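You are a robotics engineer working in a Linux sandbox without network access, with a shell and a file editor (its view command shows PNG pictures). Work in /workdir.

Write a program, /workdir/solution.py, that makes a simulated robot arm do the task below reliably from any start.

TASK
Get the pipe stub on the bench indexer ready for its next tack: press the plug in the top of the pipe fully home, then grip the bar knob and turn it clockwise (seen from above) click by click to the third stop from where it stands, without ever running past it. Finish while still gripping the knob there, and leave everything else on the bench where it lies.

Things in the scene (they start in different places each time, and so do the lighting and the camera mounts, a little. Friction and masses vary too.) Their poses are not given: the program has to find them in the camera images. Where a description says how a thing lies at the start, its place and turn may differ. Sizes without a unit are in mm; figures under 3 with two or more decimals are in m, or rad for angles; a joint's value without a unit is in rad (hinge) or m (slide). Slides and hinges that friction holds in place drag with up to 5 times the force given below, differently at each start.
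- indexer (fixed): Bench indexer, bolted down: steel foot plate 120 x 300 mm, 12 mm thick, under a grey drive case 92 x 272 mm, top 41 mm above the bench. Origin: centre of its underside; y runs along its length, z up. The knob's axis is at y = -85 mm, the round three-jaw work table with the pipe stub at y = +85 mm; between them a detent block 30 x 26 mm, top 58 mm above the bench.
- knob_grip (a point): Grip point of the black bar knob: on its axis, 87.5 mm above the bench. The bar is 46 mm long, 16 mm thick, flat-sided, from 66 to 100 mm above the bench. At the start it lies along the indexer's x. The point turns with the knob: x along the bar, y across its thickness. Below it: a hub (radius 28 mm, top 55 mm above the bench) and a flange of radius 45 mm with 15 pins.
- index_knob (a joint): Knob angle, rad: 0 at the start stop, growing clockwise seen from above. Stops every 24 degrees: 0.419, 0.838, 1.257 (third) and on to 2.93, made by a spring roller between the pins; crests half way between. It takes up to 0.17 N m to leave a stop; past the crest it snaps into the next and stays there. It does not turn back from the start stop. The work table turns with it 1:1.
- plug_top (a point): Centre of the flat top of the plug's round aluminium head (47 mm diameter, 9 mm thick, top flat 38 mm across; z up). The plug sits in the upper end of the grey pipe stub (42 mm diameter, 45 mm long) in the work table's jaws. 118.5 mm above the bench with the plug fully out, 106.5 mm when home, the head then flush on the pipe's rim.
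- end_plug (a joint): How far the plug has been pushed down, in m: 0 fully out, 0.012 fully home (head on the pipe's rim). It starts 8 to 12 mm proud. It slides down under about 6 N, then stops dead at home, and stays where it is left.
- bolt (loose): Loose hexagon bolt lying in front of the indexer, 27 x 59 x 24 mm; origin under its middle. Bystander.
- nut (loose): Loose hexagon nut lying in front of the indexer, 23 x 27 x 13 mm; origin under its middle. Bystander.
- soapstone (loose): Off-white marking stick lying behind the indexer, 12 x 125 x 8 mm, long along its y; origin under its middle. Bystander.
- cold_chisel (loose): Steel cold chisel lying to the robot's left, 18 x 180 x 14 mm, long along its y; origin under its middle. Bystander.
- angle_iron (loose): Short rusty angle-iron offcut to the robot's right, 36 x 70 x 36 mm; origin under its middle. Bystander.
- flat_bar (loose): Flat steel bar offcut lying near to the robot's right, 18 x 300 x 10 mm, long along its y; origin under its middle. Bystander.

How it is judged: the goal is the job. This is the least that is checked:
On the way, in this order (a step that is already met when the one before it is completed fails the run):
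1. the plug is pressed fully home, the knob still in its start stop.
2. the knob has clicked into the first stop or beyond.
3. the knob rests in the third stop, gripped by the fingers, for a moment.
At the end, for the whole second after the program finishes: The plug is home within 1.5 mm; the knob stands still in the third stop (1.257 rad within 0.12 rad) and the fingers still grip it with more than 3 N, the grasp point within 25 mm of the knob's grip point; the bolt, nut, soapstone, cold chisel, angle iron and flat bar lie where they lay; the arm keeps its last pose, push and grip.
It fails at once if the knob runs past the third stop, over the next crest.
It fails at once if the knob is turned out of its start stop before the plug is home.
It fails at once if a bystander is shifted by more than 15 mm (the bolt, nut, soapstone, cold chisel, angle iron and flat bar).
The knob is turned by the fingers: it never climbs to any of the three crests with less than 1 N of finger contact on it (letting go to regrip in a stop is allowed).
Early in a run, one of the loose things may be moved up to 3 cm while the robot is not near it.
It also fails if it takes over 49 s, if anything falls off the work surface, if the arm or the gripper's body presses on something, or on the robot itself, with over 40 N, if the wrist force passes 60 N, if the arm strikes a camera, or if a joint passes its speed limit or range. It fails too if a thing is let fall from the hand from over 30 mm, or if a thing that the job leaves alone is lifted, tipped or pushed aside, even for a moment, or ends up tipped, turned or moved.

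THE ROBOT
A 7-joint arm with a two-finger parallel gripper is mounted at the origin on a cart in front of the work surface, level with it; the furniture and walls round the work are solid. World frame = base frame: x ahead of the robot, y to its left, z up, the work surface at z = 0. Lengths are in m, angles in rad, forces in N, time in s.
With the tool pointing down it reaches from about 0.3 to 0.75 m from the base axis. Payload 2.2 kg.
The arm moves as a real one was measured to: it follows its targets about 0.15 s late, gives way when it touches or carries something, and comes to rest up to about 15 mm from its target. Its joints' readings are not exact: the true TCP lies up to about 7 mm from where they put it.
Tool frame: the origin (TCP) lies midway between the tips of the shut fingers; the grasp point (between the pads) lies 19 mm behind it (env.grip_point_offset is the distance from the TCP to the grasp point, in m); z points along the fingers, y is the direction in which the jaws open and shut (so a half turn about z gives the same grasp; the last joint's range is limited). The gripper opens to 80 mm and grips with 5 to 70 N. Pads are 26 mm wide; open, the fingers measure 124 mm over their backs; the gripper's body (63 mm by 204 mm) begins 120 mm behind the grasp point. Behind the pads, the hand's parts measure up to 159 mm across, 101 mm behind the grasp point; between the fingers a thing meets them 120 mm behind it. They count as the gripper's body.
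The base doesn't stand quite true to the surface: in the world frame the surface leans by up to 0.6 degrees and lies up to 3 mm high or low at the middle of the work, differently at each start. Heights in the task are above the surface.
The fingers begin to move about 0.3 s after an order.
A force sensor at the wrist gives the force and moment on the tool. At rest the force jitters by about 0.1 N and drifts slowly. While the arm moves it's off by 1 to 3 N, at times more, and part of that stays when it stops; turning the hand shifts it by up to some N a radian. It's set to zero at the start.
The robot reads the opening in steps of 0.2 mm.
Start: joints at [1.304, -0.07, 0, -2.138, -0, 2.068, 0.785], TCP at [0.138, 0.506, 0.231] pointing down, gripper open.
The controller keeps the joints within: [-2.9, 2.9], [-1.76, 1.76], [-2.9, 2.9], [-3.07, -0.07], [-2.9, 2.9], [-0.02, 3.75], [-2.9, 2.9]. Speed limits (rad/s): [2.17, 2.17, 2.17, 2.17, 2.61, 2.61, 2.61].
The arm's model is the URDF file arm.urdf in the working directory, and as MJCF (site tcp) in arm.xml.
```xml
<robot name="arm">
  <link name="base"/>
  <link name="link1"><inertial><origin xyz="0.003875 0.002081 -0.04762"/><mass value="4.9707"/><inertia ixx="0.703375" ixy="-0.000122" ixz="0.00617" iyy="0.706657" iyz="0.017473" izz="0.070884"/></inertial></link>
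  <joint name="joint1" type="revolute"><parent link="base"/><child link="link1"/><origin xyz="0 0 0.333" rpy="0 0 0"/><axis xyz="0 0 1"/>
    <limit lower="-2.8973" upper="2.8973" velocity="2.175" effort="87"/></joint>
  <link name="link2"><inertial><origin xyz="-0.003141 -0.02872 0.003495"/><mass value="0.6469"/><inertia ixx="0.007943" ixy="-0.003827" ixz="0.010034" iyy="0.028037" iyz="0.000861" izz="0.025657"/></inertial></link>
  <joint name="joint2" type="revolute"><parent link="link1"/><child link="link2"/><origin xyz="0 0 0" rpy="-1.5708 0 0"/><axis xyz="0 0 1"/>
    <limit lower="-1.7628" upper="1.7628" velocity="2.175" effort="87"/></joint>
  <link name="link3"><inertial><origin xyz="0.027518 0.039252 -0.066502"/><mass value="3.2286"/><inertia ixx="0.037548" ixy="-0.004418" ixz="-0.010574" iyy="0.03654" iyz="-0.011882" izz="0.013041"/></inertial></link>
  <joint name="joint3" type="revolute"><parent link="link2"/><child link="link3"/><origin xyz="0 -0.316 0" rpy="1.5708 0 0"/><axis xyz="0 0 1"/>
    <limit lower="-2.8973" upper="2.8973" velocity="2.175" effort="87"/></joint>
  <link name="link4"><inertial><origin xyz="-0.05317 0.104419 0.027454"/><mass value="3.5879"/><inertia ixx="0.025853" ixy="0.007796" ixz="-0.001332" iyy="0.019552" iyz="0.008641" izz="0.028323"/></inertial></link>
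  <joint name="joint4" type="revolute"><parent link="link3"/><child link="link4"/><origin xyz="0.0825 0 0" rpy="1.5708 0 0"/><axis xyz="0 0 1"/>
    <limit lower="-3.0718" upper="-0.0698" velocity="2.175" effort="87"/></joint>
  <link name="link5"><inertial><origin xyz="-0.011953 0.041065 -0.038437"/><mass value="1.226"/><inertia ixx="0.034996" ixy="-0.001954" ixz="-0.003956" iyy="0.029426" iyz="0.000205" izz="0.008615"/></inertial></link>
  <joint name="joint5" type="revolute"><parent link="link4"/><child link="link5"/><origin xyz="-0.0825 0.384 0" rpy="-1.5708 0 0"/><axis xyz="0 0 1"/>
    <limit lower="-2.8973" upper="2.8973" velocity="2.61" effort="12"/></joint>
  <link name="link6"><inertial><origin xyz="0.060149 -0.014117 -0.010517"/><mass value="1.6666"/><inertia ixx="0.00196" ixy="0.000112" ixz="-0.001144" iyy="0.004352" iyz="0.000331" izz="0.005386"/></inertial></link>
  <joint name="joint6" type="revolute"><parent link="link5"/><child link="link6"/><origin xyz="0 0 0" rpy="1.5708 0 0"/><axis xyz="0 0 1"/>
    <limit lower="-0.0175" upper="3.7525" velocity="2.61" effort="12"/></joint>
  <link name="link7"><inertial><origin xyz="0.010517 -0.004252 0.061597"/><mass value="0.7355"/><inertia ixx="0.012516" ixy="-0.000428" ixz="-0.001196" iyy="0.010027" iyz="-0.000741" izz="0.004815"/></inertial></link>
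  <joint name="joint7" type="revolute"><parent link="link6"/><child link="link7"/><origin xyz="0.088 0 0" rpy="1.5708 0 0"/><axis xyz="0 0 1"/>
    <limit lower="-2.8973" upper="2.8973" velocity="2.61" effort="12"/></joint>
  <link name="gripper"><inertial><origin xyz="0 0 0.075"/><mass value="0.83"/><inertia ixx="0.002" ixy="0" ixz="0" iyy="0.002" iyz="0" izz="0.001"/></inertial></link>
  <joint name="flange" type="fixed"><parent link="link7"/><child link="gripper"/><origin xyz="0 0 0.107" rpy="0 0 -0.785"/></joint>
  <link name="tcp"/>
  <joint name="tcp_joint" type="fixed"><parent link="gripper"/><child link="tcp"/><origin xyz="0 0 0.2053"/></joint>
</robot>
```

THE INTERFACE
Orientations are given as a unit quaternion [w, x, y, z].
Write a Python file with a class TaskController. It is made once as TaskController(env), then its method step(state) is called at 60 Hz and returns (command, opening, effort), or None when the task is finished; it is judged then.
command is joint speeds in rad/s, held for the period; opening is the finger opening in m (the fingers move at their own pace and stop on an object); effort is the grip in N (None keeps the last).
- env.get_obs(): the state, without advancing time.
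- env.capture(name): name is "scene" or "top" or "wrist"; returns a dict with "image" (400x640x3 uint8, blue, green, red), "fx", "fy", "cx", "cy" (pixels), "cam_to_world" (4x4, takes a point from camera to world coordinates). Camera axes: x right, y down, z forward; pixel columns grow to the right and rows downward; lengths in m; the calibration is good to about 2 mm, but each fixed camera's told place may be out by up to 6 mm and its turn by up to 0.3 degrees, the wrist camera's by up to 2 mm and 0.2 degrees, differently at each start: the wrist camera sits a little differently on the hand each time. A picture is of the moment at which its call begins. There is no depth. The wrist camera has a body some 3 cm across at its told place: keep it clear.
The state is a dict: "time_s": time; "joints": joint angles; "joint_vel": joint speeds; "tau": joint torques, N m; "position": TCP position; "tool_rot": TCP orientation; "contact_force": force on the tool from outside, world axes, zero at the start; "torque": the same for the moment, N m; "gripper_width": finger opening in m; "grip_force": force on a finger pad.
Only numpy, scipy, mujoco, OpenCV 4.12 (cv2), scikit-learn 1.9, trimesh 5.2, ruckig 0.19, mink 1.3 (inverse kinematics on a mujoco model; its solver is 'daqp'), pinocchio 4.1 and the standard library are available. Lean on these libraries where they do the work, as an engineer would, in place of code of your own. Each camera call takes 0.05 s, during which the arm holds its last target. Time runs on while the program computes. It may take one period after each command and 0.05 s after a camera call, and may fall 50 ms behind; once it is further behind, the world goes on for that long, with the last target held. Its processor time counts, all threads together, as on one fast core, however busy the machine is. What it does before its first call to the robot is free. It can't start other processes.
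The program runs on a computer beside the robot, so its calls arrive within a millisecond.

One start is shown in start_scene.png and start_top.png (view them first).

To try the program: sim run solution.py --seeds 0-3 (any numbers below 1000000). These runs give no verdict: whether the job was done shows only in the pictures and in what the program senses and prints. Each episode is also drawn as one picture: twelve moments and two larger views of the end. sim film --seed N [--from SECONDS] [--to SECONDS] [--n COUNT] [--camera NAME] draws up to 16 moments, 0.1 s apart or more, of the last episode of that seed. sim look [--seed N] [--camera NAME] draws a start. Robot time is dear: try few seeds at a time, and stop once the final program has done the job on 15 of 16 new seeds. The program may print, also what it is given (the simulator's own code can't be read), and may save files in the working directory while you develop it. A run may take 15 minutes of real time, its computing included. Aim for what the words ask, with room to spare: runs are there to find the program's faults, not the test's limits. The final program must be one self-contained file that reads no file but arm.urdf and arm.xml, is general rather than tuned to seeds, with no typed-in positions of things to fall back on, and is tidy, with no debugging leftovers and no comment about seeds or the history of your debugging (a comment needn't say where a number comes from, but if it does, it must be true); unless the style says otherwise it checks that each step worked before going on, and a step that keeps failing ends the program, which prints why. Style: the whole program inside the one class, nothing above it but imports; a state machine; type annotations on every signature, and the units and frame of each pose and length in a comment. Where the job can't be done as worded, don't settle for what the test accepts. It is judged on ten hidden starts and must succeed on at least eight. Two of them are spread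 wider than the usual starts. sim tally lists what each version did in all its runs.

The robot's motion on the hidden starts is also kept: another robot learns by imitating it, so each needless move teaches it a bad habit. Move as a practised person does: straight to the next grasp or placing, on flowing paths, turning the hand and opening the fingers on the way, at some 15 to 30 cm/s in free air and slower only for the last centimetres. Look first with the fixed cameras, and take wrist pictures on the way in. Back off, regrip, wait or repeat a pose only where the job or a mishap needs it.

View /workdir/start_scene.png

View /workdir/start_top.png

```bash
cd /workdir; ls -la; cat arm.xml; sim --help; nproc
```

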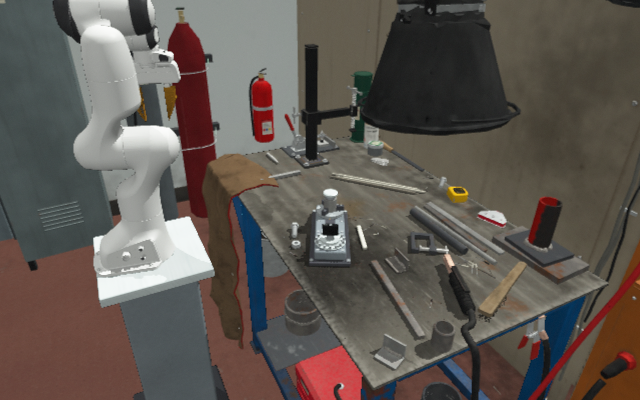

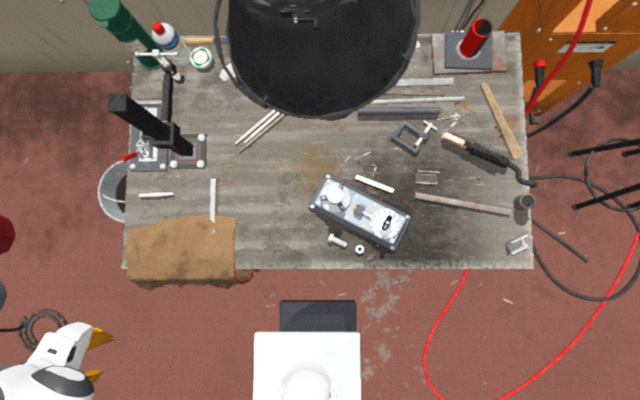

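```text
total 788
drwxr-xr-x  3 agent agent   4096 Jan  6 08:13 .
drwxr-xr-x 23 root  root    4096 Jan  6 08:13 ..
-rw-r--r--  1 agent agent   3568 Jan  1  1970 arm.urdf
-rw-r--r--  1 agent agent   2539 Jan  1  1970 arm.xml
drwxr-xr-x  2 agent agent   4096 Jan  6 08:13 pics
-rw-r--r--  1 agent agent 354558 Jan  1  1970 start_scene.png
-rw-r--r--  1 agent agent 426491 Jan  1  1970 start_top.png
<mujoco model="arm">
  <compiler angle="radian" eulerseq="XYZ"/>
  <worldbody>
    <body name="link1" pos="0 0 0.333" euler="0 0 0">
      <joint name="joint1" axis="0 0 1" range="-2.8973 2.8973" armature="0.178"/>
      <inertial pos="0.003875 0.002081 -0.04762" mass="4.9707" fullinertia="0.703375 0.706657 0.070884 -0.000122 0.00617 0.017473"/>
      <body name="link2" pos="0 0 0" euler="-1.5708 0 0">
        <joint name="joint2" axis="0 0 1" range="-1.7628 1.7628" armature="0.224"/>
        <inertial pos="-0.003141 -0.02872 0.003495" mass="0.6469" fullinertia="0.007943 0.028037 0.025657 -0.003827 0.010034 0.000861"/>
        <body name="link3" pos="0 -0.316 0" euler="1.5708 0 0">
          <joint name="joint3" axis="0 0 1" range="-2.8973 2.8973" armature="0.163"/>
          <inertial pos="0.027518 0.039252 -0.066502" mass="3.2286" fullinertia="0.037548 0.03654 0.013041 -0.004418 -0.010574 -0.011882"/>
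          <body name="link4" pos="0.0825 0 0" euler="1.5708 0 0">
            <joint name="joint4" axis="0 0 1" range="-3.0718 -0.0698" armature="0.0147"/>
            <inertial pos="-0.05317 0.104419 0.027454" mass="3.5879" fullinertia="0.025853 0.019552 0.028323 0.007796 -0.001332 0.008641"/>
            <body name="link5" pos="-0.0825 0.384 0" euler="-1.5708 0 0">
              <joint name="joint5" axis="0 0 1" range="-2.8973 2.8973" armature="0.0793"/>
              <inertial pos="-0.011953 0.041065 -0.038437" mass="1.226" fullinertia="0.034996 0.029426 0.008615 -0.001954 -0.003956 0.000205"/>
              <body name="link6" pos="0 0 0" euler="1.5708 0 0">
                <joint name="joint6" axis="0 0 1" range="-0.0175 3.7525" armature="0.0414"/>
                <inertial pos="0.060149 -0.014117 -0.010517" mass="1.6666" fullinertia="0.00196 0.004352 0.005386 0.000112 -0.001144 0.000331"/>
                <body name="link7" pos="0.088 0 0" euler="1.5708 0 0">
                  <joint name="joint7" axis="0 0 1" range="-2.8973 2.8973" armature="0.0268"/>
                  <inertial pos="0.010517 -0.004252 0.061597" mass="0.7355" fullinertia="0.012516 0.010027 0.004815 -0.000428 -0.001196 -0.000741"/>
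                  <body name="gripper" pos="0 0 0.107" euler="0 0 -0.785">
                    <inertial pos="0 0 0.075" mass="0.83" diaginertia="0.002 0.002 0.001"/>
                    <site name="tcp" pos="0 0 0.2053"/>
                  </body>
                </body>
              </body>
            </body>
          </body>
        </body>
      </body>
    </body>
  </worldbody>
</mujoco>usage: sim [-h] {run,look,film,tally} ...

positional arguments:
  {run,look,film,tally}

options:
  -h, --help            show this help message and exit
4
```

```bash
cd /workdir; for c in run look film tally; do sim $c --help; done; ls pics; for s in 1 2 3 4; do sim look --seed $s --camera top; done; ls pics
```

```text
usage: sim run [-h] [--seeds SEEDS] [--film] program

positional arguments:
  program

options:
  -h, --help     show this help message and exit
  --seeds SEEDS
  --film
usage: sim look [-h] [--seed SEED] [--camera CAMERA]

options:
  -h, --help       show this help message and exit
  --seed SEED
  --camera CAMERA
usage: sim film [-h] [--seed SEED] [--from START] [--to STOP] [--n N]
                [--camera CAMERA]

options:
  -h, --help       show this help message and exit
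  --seed SEED
  --from START
  --to STOP
  --n N
  --camera CAMERA
usage: sim tally [-h] [program]

positional arguments:
  program

options:
  -h, --help  show this help message and exit
picture: /workdir/pics/look_1.png
picture: /workdir/pics/look_2.png
picture: /workdir/pics/look_3.png
picture: /workdir/pics/look_4.png
look_1.png
look_2.png
look_3.png
look_4.png
```

```bash
cd /workdir; python -c "
import cv2,numpy as np
I=[cv2.imread(f'pics/look_{i}.png') for i in range(1,5)];print(I[0].shape)
cv2.imwrite('m.png',np.vstack([np.hstack(I[:2]),np.hstack(I[2:])]))"
cat > probe0.py <<'E'
import numpy as np, pickle, cv2, os
class TaskController:
    def __init__(s, env):
        s.env=env
    def step(s, st):
        d={n:s.env.capture(n) for n in ('top','scene','wrist')}
        d['st']=st
        print(st, s.env.grip_point_offset)
        for n in ('top','scene','wrist'): print(n,{k:v for k,v in d[n].items() if k!='image'})
        os.makedirs('data',exist_ok=True)
        pickle.dump(d,open('data/p0_%d.pk'%len(os.listdir('data')),'wb'))
        return None
E
sim run probe0.py --seeds 0; ls data pics
```

View /workdir/m.png

```text
(400, 640, 3)
seed 0: ran (1.45 s)
  peaks (forces smoothed over 0.04 s; joint_speed as a share of its limit): {'wrist_N': 0.07, 'joint_speed': 0.0}
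  printed:
    {'time_s': 0.0, 'joints': array([ 1.30398464e+00, -7.11183060e-02,  2.99851221e-05, -2.13962818e+00,
           -1.81520641e-07,  2.06780354e+00,  7.85029499e-01]), 'joint_vel': array([-0.00379844, -0.00159114, -0.0030238 ,  0.00011557,  0.00201925,
            0.00609827,  0.00040786]), 'tau': array([ -0.05346346, -27.85440951,  -0.10681432,  22.80294518,
             0.5527966 ,   2.43356502,   0.09112726]), 'position': array([0.13825099, 0.5058635 , 0.23086384]), 'tool_rot': array([ 2.15207589e-04,  7.94876296e-01,  6.06771415e-01, -2.80019614e-04]), 'contact_force': array([0., 0., 0.]), 'torque': array([-0.0033253 , -0.00215093, -0.00500178]), 'grip_force': 0.0, 'gripper_width': 0.08044399999999999} 0.0189
    top {'fx': 453.82115170957053, 'fy': 453.82115170957053, 'cx': 327.97379382823374, 'cy': 193.37494397079885, 'cam_to_world': array([[ 0.0026647 , -0.99481561,  0.10166024,  0.42072715],
           [-0.99998941, -0.00226946,  0.00400333, -0.06602393],
           [-0.00375186, -0.10166983, -0.99481112,  1.40630298],
           [ 0.        ,  0.        ,  0.        ,  1.        ]])}
    scene {'fx': 444.9885631879177, 'fy': 444.9885631879177, 'cx': 320.06349877199636, 'cy': 199.26733181850855, 'cam_to_world': array([[ 0.88483946, -0.24179968,  0.39823617, -0.03664158],
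           [-0.46482725, -0.40031164,  0.78973807, -1.21216809],
           [-0.03153984, -0.88390243, -0.46660661,  0.76300126],
           [ 0.        ,  0.        ,  0.        ,  1.        ]])}
    wrist {'fx': 308.1077991686896, 'fy': 308.1077991686896, 'cx': 323.6144511222003, 'cy': 199.81350886664183, 'cam_to_world': array([[ 0.9644494 , -0.25604308, -0.06541635,  0.14484977],
           [-0.26426273, -0.93291663, -0.24460533,  0.58164594],
           [ 0.0016015 ,  0.25319657, -0.96741353,  0.41608406],
           [ 0.        ,  0.        ,  0.        ,  1.        ]])}
1 run
data:
p0_0.pk

pics:
look_1.png
look_2.png
look_3.png
look_4.png
```

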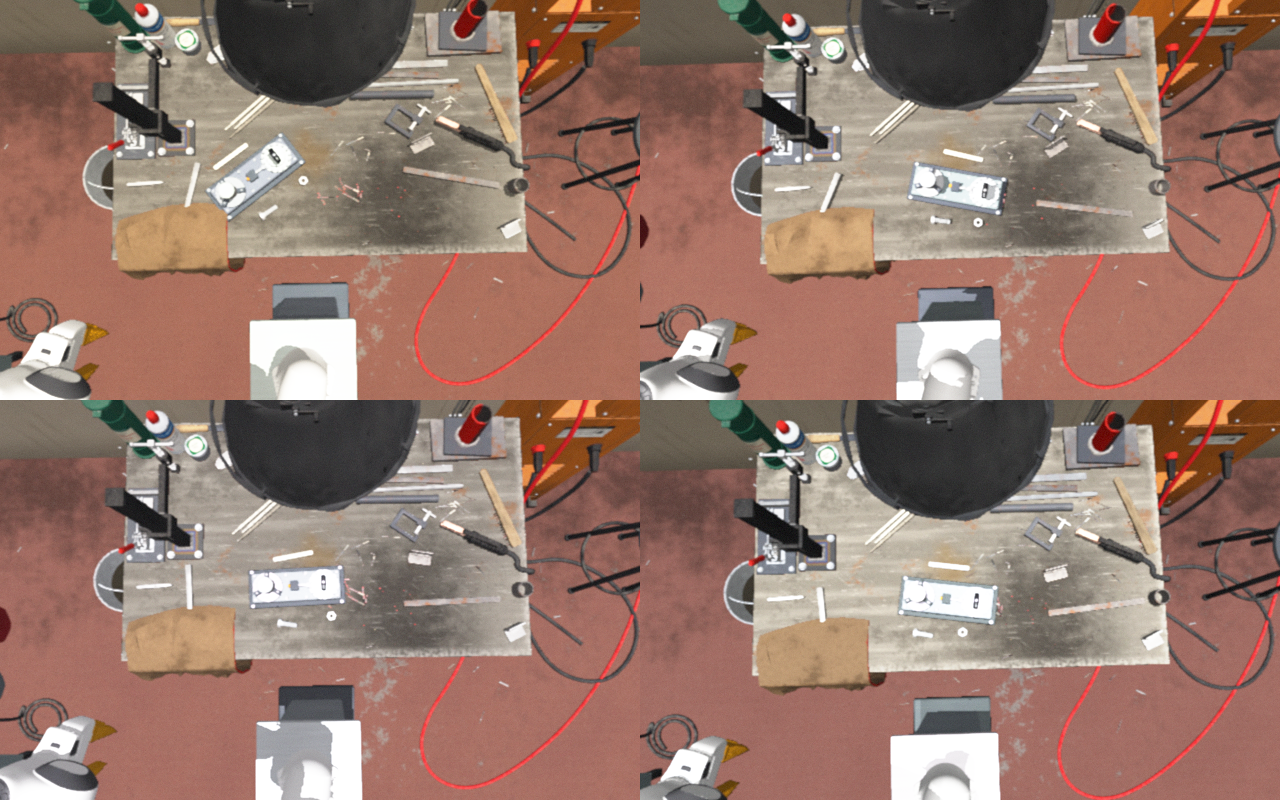

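```bash
cd /workdir; for s in $(seq 5 28); do sim look --seed $s --camera top >/dev/null; done; python -c "
import cv2,numpy as np,pickle
I=[cv2.imread(f'pics/look_{i}.png')[100:280,160:460] for i in range(5,29)]
cv2.imwrite('m.png',cv2.resize(np.vstack([np.hstack(I[4*i:4*i+4]) for i in range(6)]),None,fx=1.4,fy=1.4,interpolation=cv2.INTER_CUBIC))
d=pickle.load(open('data/p0_0.pk','rb'))
a=cv2.resize(d['top']['image'][160:270,290:430],None,fx=6,fy=6,interpolation=cv2.INTER_CUBIC)
b=cv2.resize(d['scene']['image'][170:280,270:410],None,fx=6,fy=6,interpolation=cv2.INTER_CUBIC)
c=np.zeros((400,1680,3),np.uint8);c[:,:640]=d['wrist']['image']
cv2.imwrite('m2.png',np.vstack([np.hstack([a,b]),c]))
"
```

View /workdir/m.png

View /workdir/m2.png

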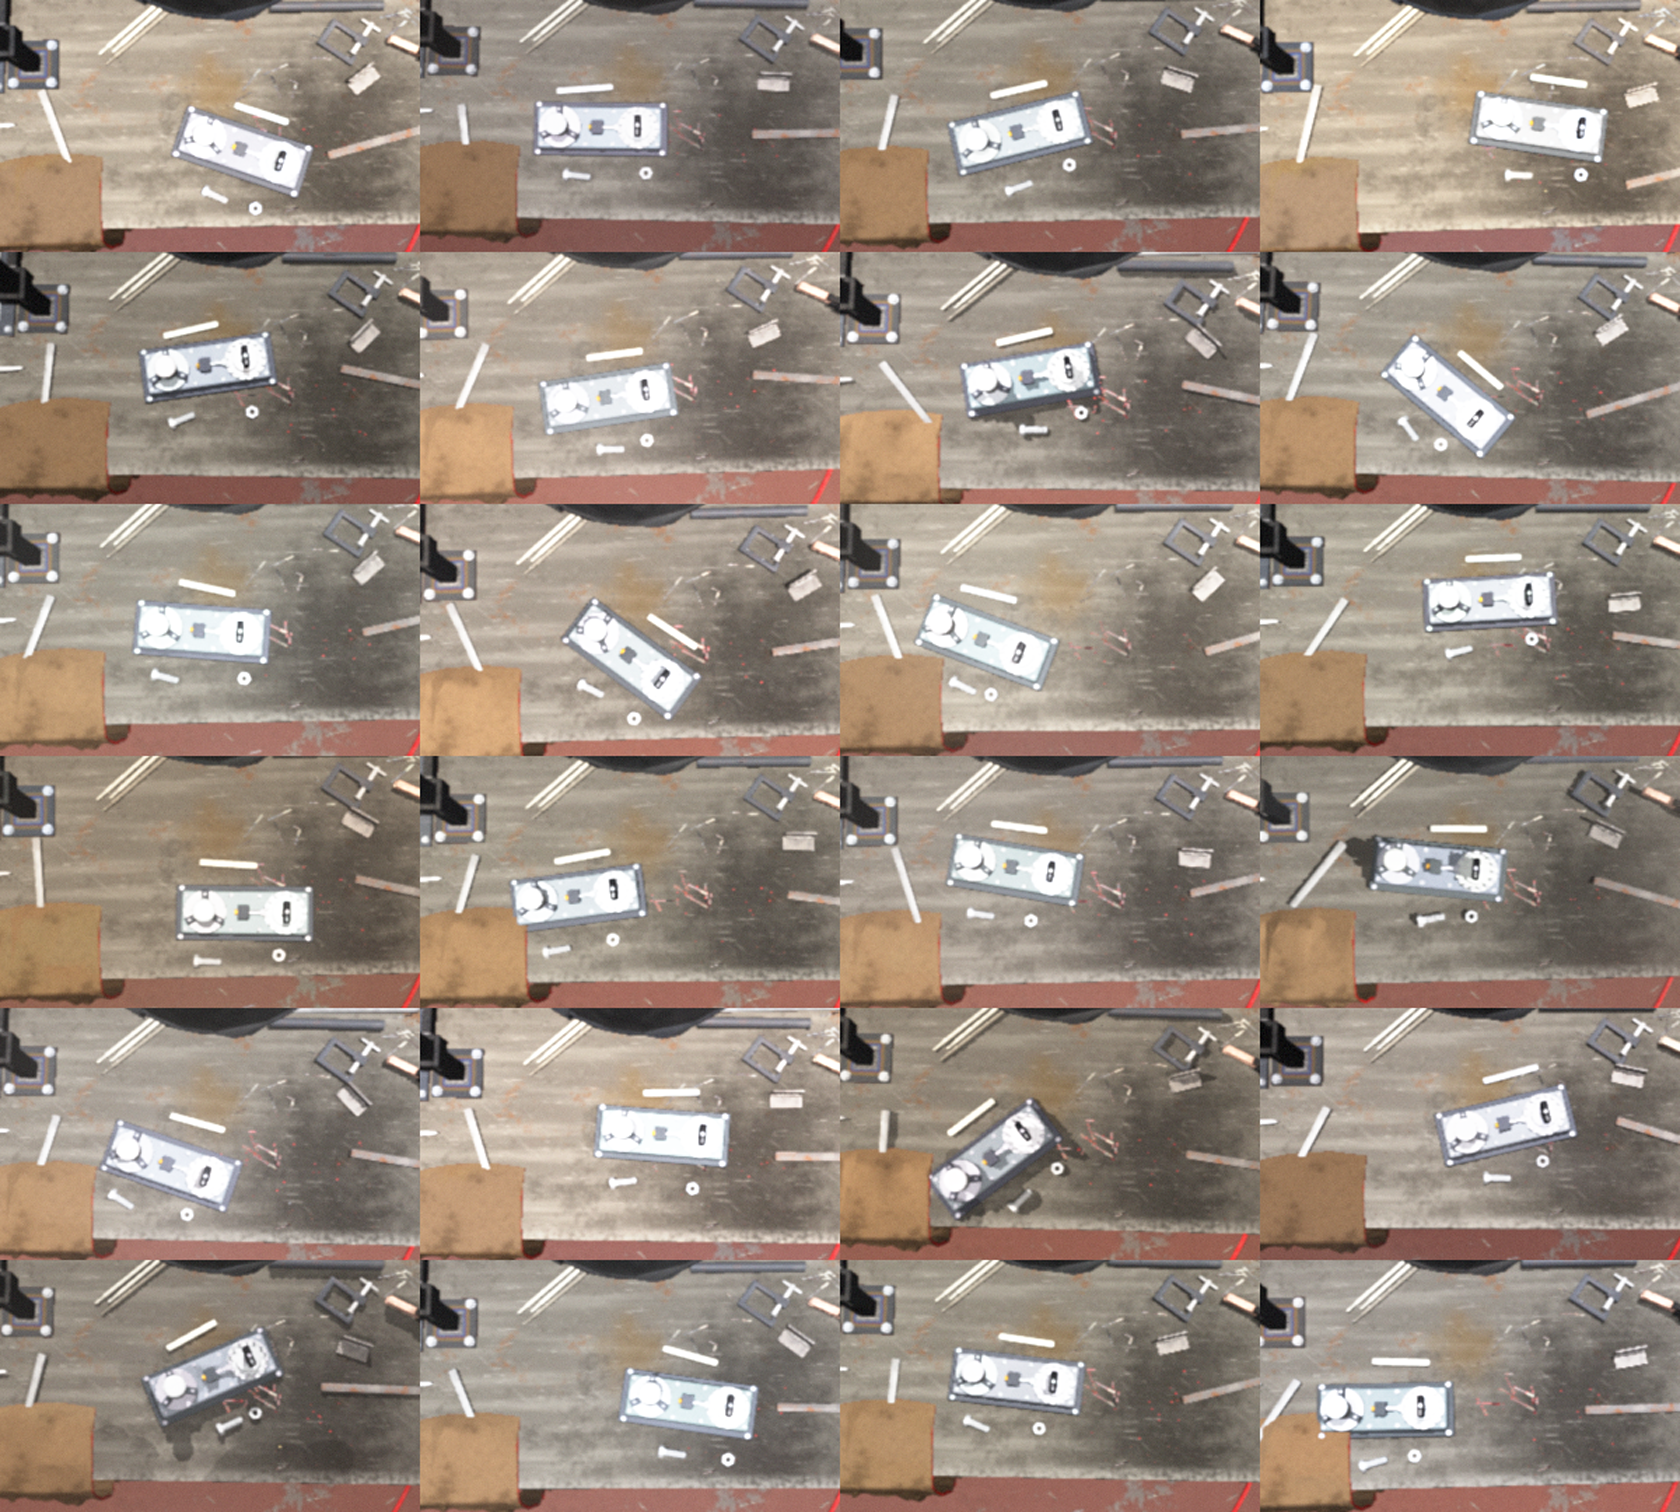

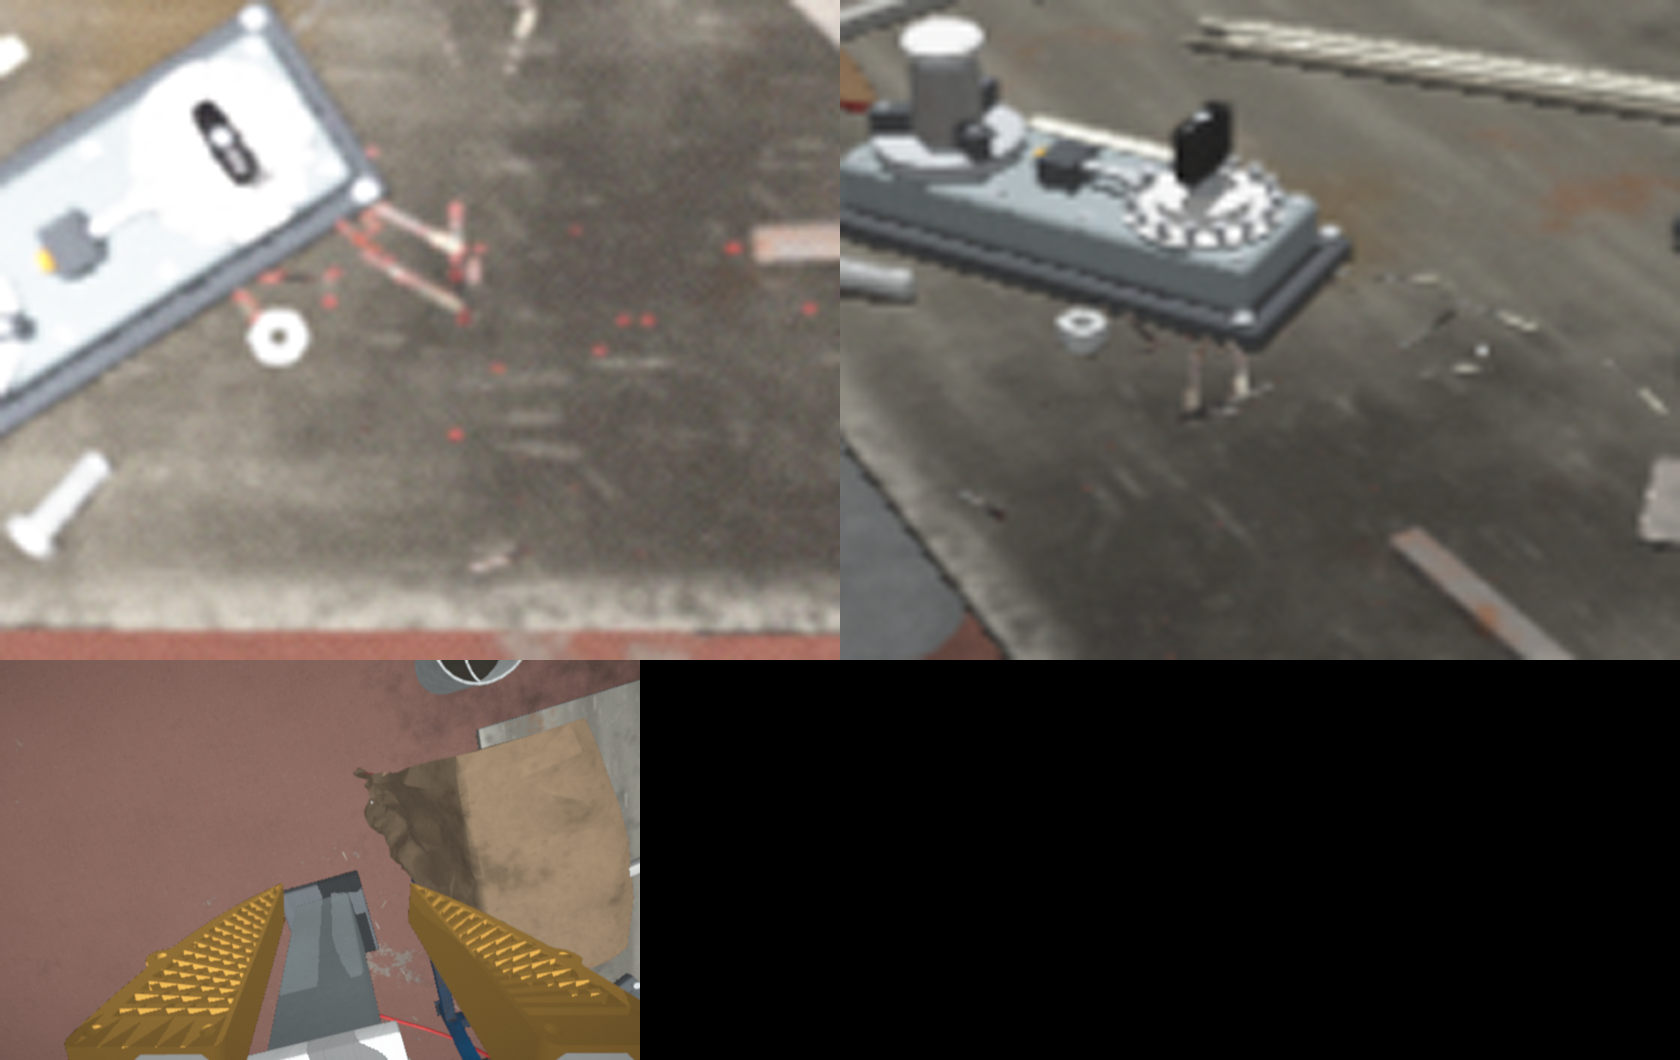

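```bash
cd /workdir; cat > top.py <<'E'
import numpy as np, cv2
from scipy.optimize import minimize
from scipy.ndimage import map_coordinates
def project(shot,p):
    T=shot['cam_to_world']; c=(p-T[:3,3])@T[:3,:3]
    return np.stack([shot['fx']*c[...,0]/c[...,2]+shot['cx'],shot['fy']*c[...,1]/c[...,2]+shot['cy']],-1)
def look(x,y):
    shade=np.full(x.shape,.5); z=np.zeros(x.shape)
    for m,s,h in (((abs(x)<.06)&(abs(y)<.15),.5,.012),((abs(x)<.046)&(abs(y)<.136),.9,.041),(np.hypot(x,y+.085)<.045,1,.05),(np.hypot(x,y-.085)<.024,1,.115),
        ((abs(x)<.015)&(abs(y)<.013),.45,.058),((abs(x)<.023)&(abs(y+.085)<.008),0.,.095)):
        shade[m]=s; z[m]=h
    return shade,z
def find(shot):
    blue=shot['image'][...,0].astype(np.float32)
    cell=.005
    gx,gy=np.meshgrid(np.arange(.1,.95,cell),np.arange(-.6,.6,cell),indexing='ij')
    uv=project(shot,np.stack([gx,gy,np.full_like(gx,.05)],-1)).astype(np.float32)
    plan=cv2.remap(cv2.GaussianBlur(blue,(0,0),.8),uv[...,0],uv[...,1],cv2.INTER_LINEAR,borderMode=cv2.BORDER_REPLICATE)
    n=33; tx,ty=np.mgrid[-n:n+1,-n:n+1]*cell
    c=[]
    for yaw in np.radians(np.arange(-180,180,6)):
        x,y=np.cos(yaw)*tx+np.sin(yaw)*ty,-np.sin(yaw)*tx+np.cos(yaw)*ty
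        m=((abs(x)<.065)&(abs(y)<.155)); t=look(x,y)[0]
        t=((t-t[m].mean())*m).astype(np.float32)
        r=cv2.matchTemplate(plan,t,cv2.TM_CCORR)
        i,j=np.unravel_index(r.argmax(),r.shape)
        c.append((r[i,j],gx[i+n,j+n],gy[i+n,j+n],yaw))
    c.sort(reverse=True)
    x,y=(a.ravel() for a in np.meshgrid(np.arange(-.062,.063,.004),np.arange(-.154,.155,.004)))
    shade,z=look(x,y)
    def cost(p):
        cs,sn=np.cos(p[2]),np.sin(p[2])
        uv=project(shot,np.stack([p[0]+cs*x-sn*y,p[1]+sn*x+cs*y,z],-1))
        return -np.corrcoef(map_coordinates(blue,uv.T[::-1],order=1,mode='nearest'),shade)[0,1]
    out=[]
    for f in (0,np.pi):
        p=np.array(c[0][1:])+[0,0,f]
        r=minimize(cost,p,method='Nelder-Mead',options=dict(initial_simplex=p+np.vstack([np.zeros(3),np.diag([.006,.006,.05])]),xatol=5e-4,fatol=1e-3))
        out.append((r.fun,r.x))
    out.sort(key=lambda a:a[0])
    p=out[0][1]; p[2]=(p[2]+np.pi)%(2*np.pi)-np.pi
    return p,-out[0][0],-out[1][0]
if __name__=='__main__':
    import pickle,time
    s=pickle.load(open('data/p0_0.pk','rb'))['top']
    for i in range(1,29):
        s['image']=cv2.imread(f'pics/look_{i}.png'); t=time.time(); p,a,b=find(s); print(i,p.round(3),round(a,2),round(b,2),round(time.time()-t,2))
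E
python top.py
python - <<'E'
import pickle,numpy as np
d=pickle.load(open('/workdir/data/p0_0.pk','rb'))
import cv2
cv2.imwrite('/workdir/m.png',np.hstack([d['top']['image'],d['scene']['image']]))
E
```

View /workdir/m.png

```text
1 [0.621 0.169 0.66 ] 0.76 0.56 0.05
2 [ 0.583 -0.026 -0.178] 0.7 0.55 0.05
3 [0.587 0.038 0.051] 0.79 0.67 0.05
4 [ 0.547  0.001 -0.108] 0.8 0.66 0.04
5 [ 0.523 -0.073 -0.328] 0.8 0.66 0.04
6 [ 0.572  0.061 -0.011] 0.81 0.65 0.05
7 [0.562 0.061 0.245] 0.81 0.65 0.05
8 [ 0.578 -0.156 -0.149] 0.79 0.66 0.05
9 [0.604 0.004 0.141] 0.78 0.64 0.05
10 [0.531 0.045 0.156] 0.8 0.64 0.05
11 [0.578 0.04  0.173] 0.74 0.62 0.05
12 [ 0.538  0.045 -0.684] 0.81 0.67 0.04
13 [ 0.574  0.014 -0.07 ] 0.79 0.66 0.04
14 [ 0.515 -0.006 -0.63 ] 0.83 0.66 0.05
15 [ 0.551  0.137 -0.355] 0.81 0.63 0.05
16 [ 0.642 -0.046  0.066] 0.78 0.64 0.05
17 [ 0.509 -0.081 -0.013] 0.81 0.66 0.05
18 [0.542 0.112 0.129] 0.8 0.61 0.04
19 [ 0.605  0.074 -0.168] 0.79 0.63 0.05
20 [ 0.605  0.065 -0.101] 0.71 0.53 0.04
21 [ 0.509  0.082 -0.335] 0.8 0.63 0.05
22 [ 0.576 -0.074 -0.082] 0.78 0.64 0.05
23 [0.525 0.12  0.651] 0.74 0.59 0.04
24 [ 0.599 -0.081  0.228] 0.79 0.63 0.04
25 [ 0.6   -0.009  0.401] 0.77 0.61 0.05
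26 [ 0.539 -0.131 -0.141] 0.78 0.63 0.05
27 [ 0.589  0.07  -0.127] 0.79 0.63 0.04
28 [0.525 0.181 0.025] 0.77 0.63 0.05
```

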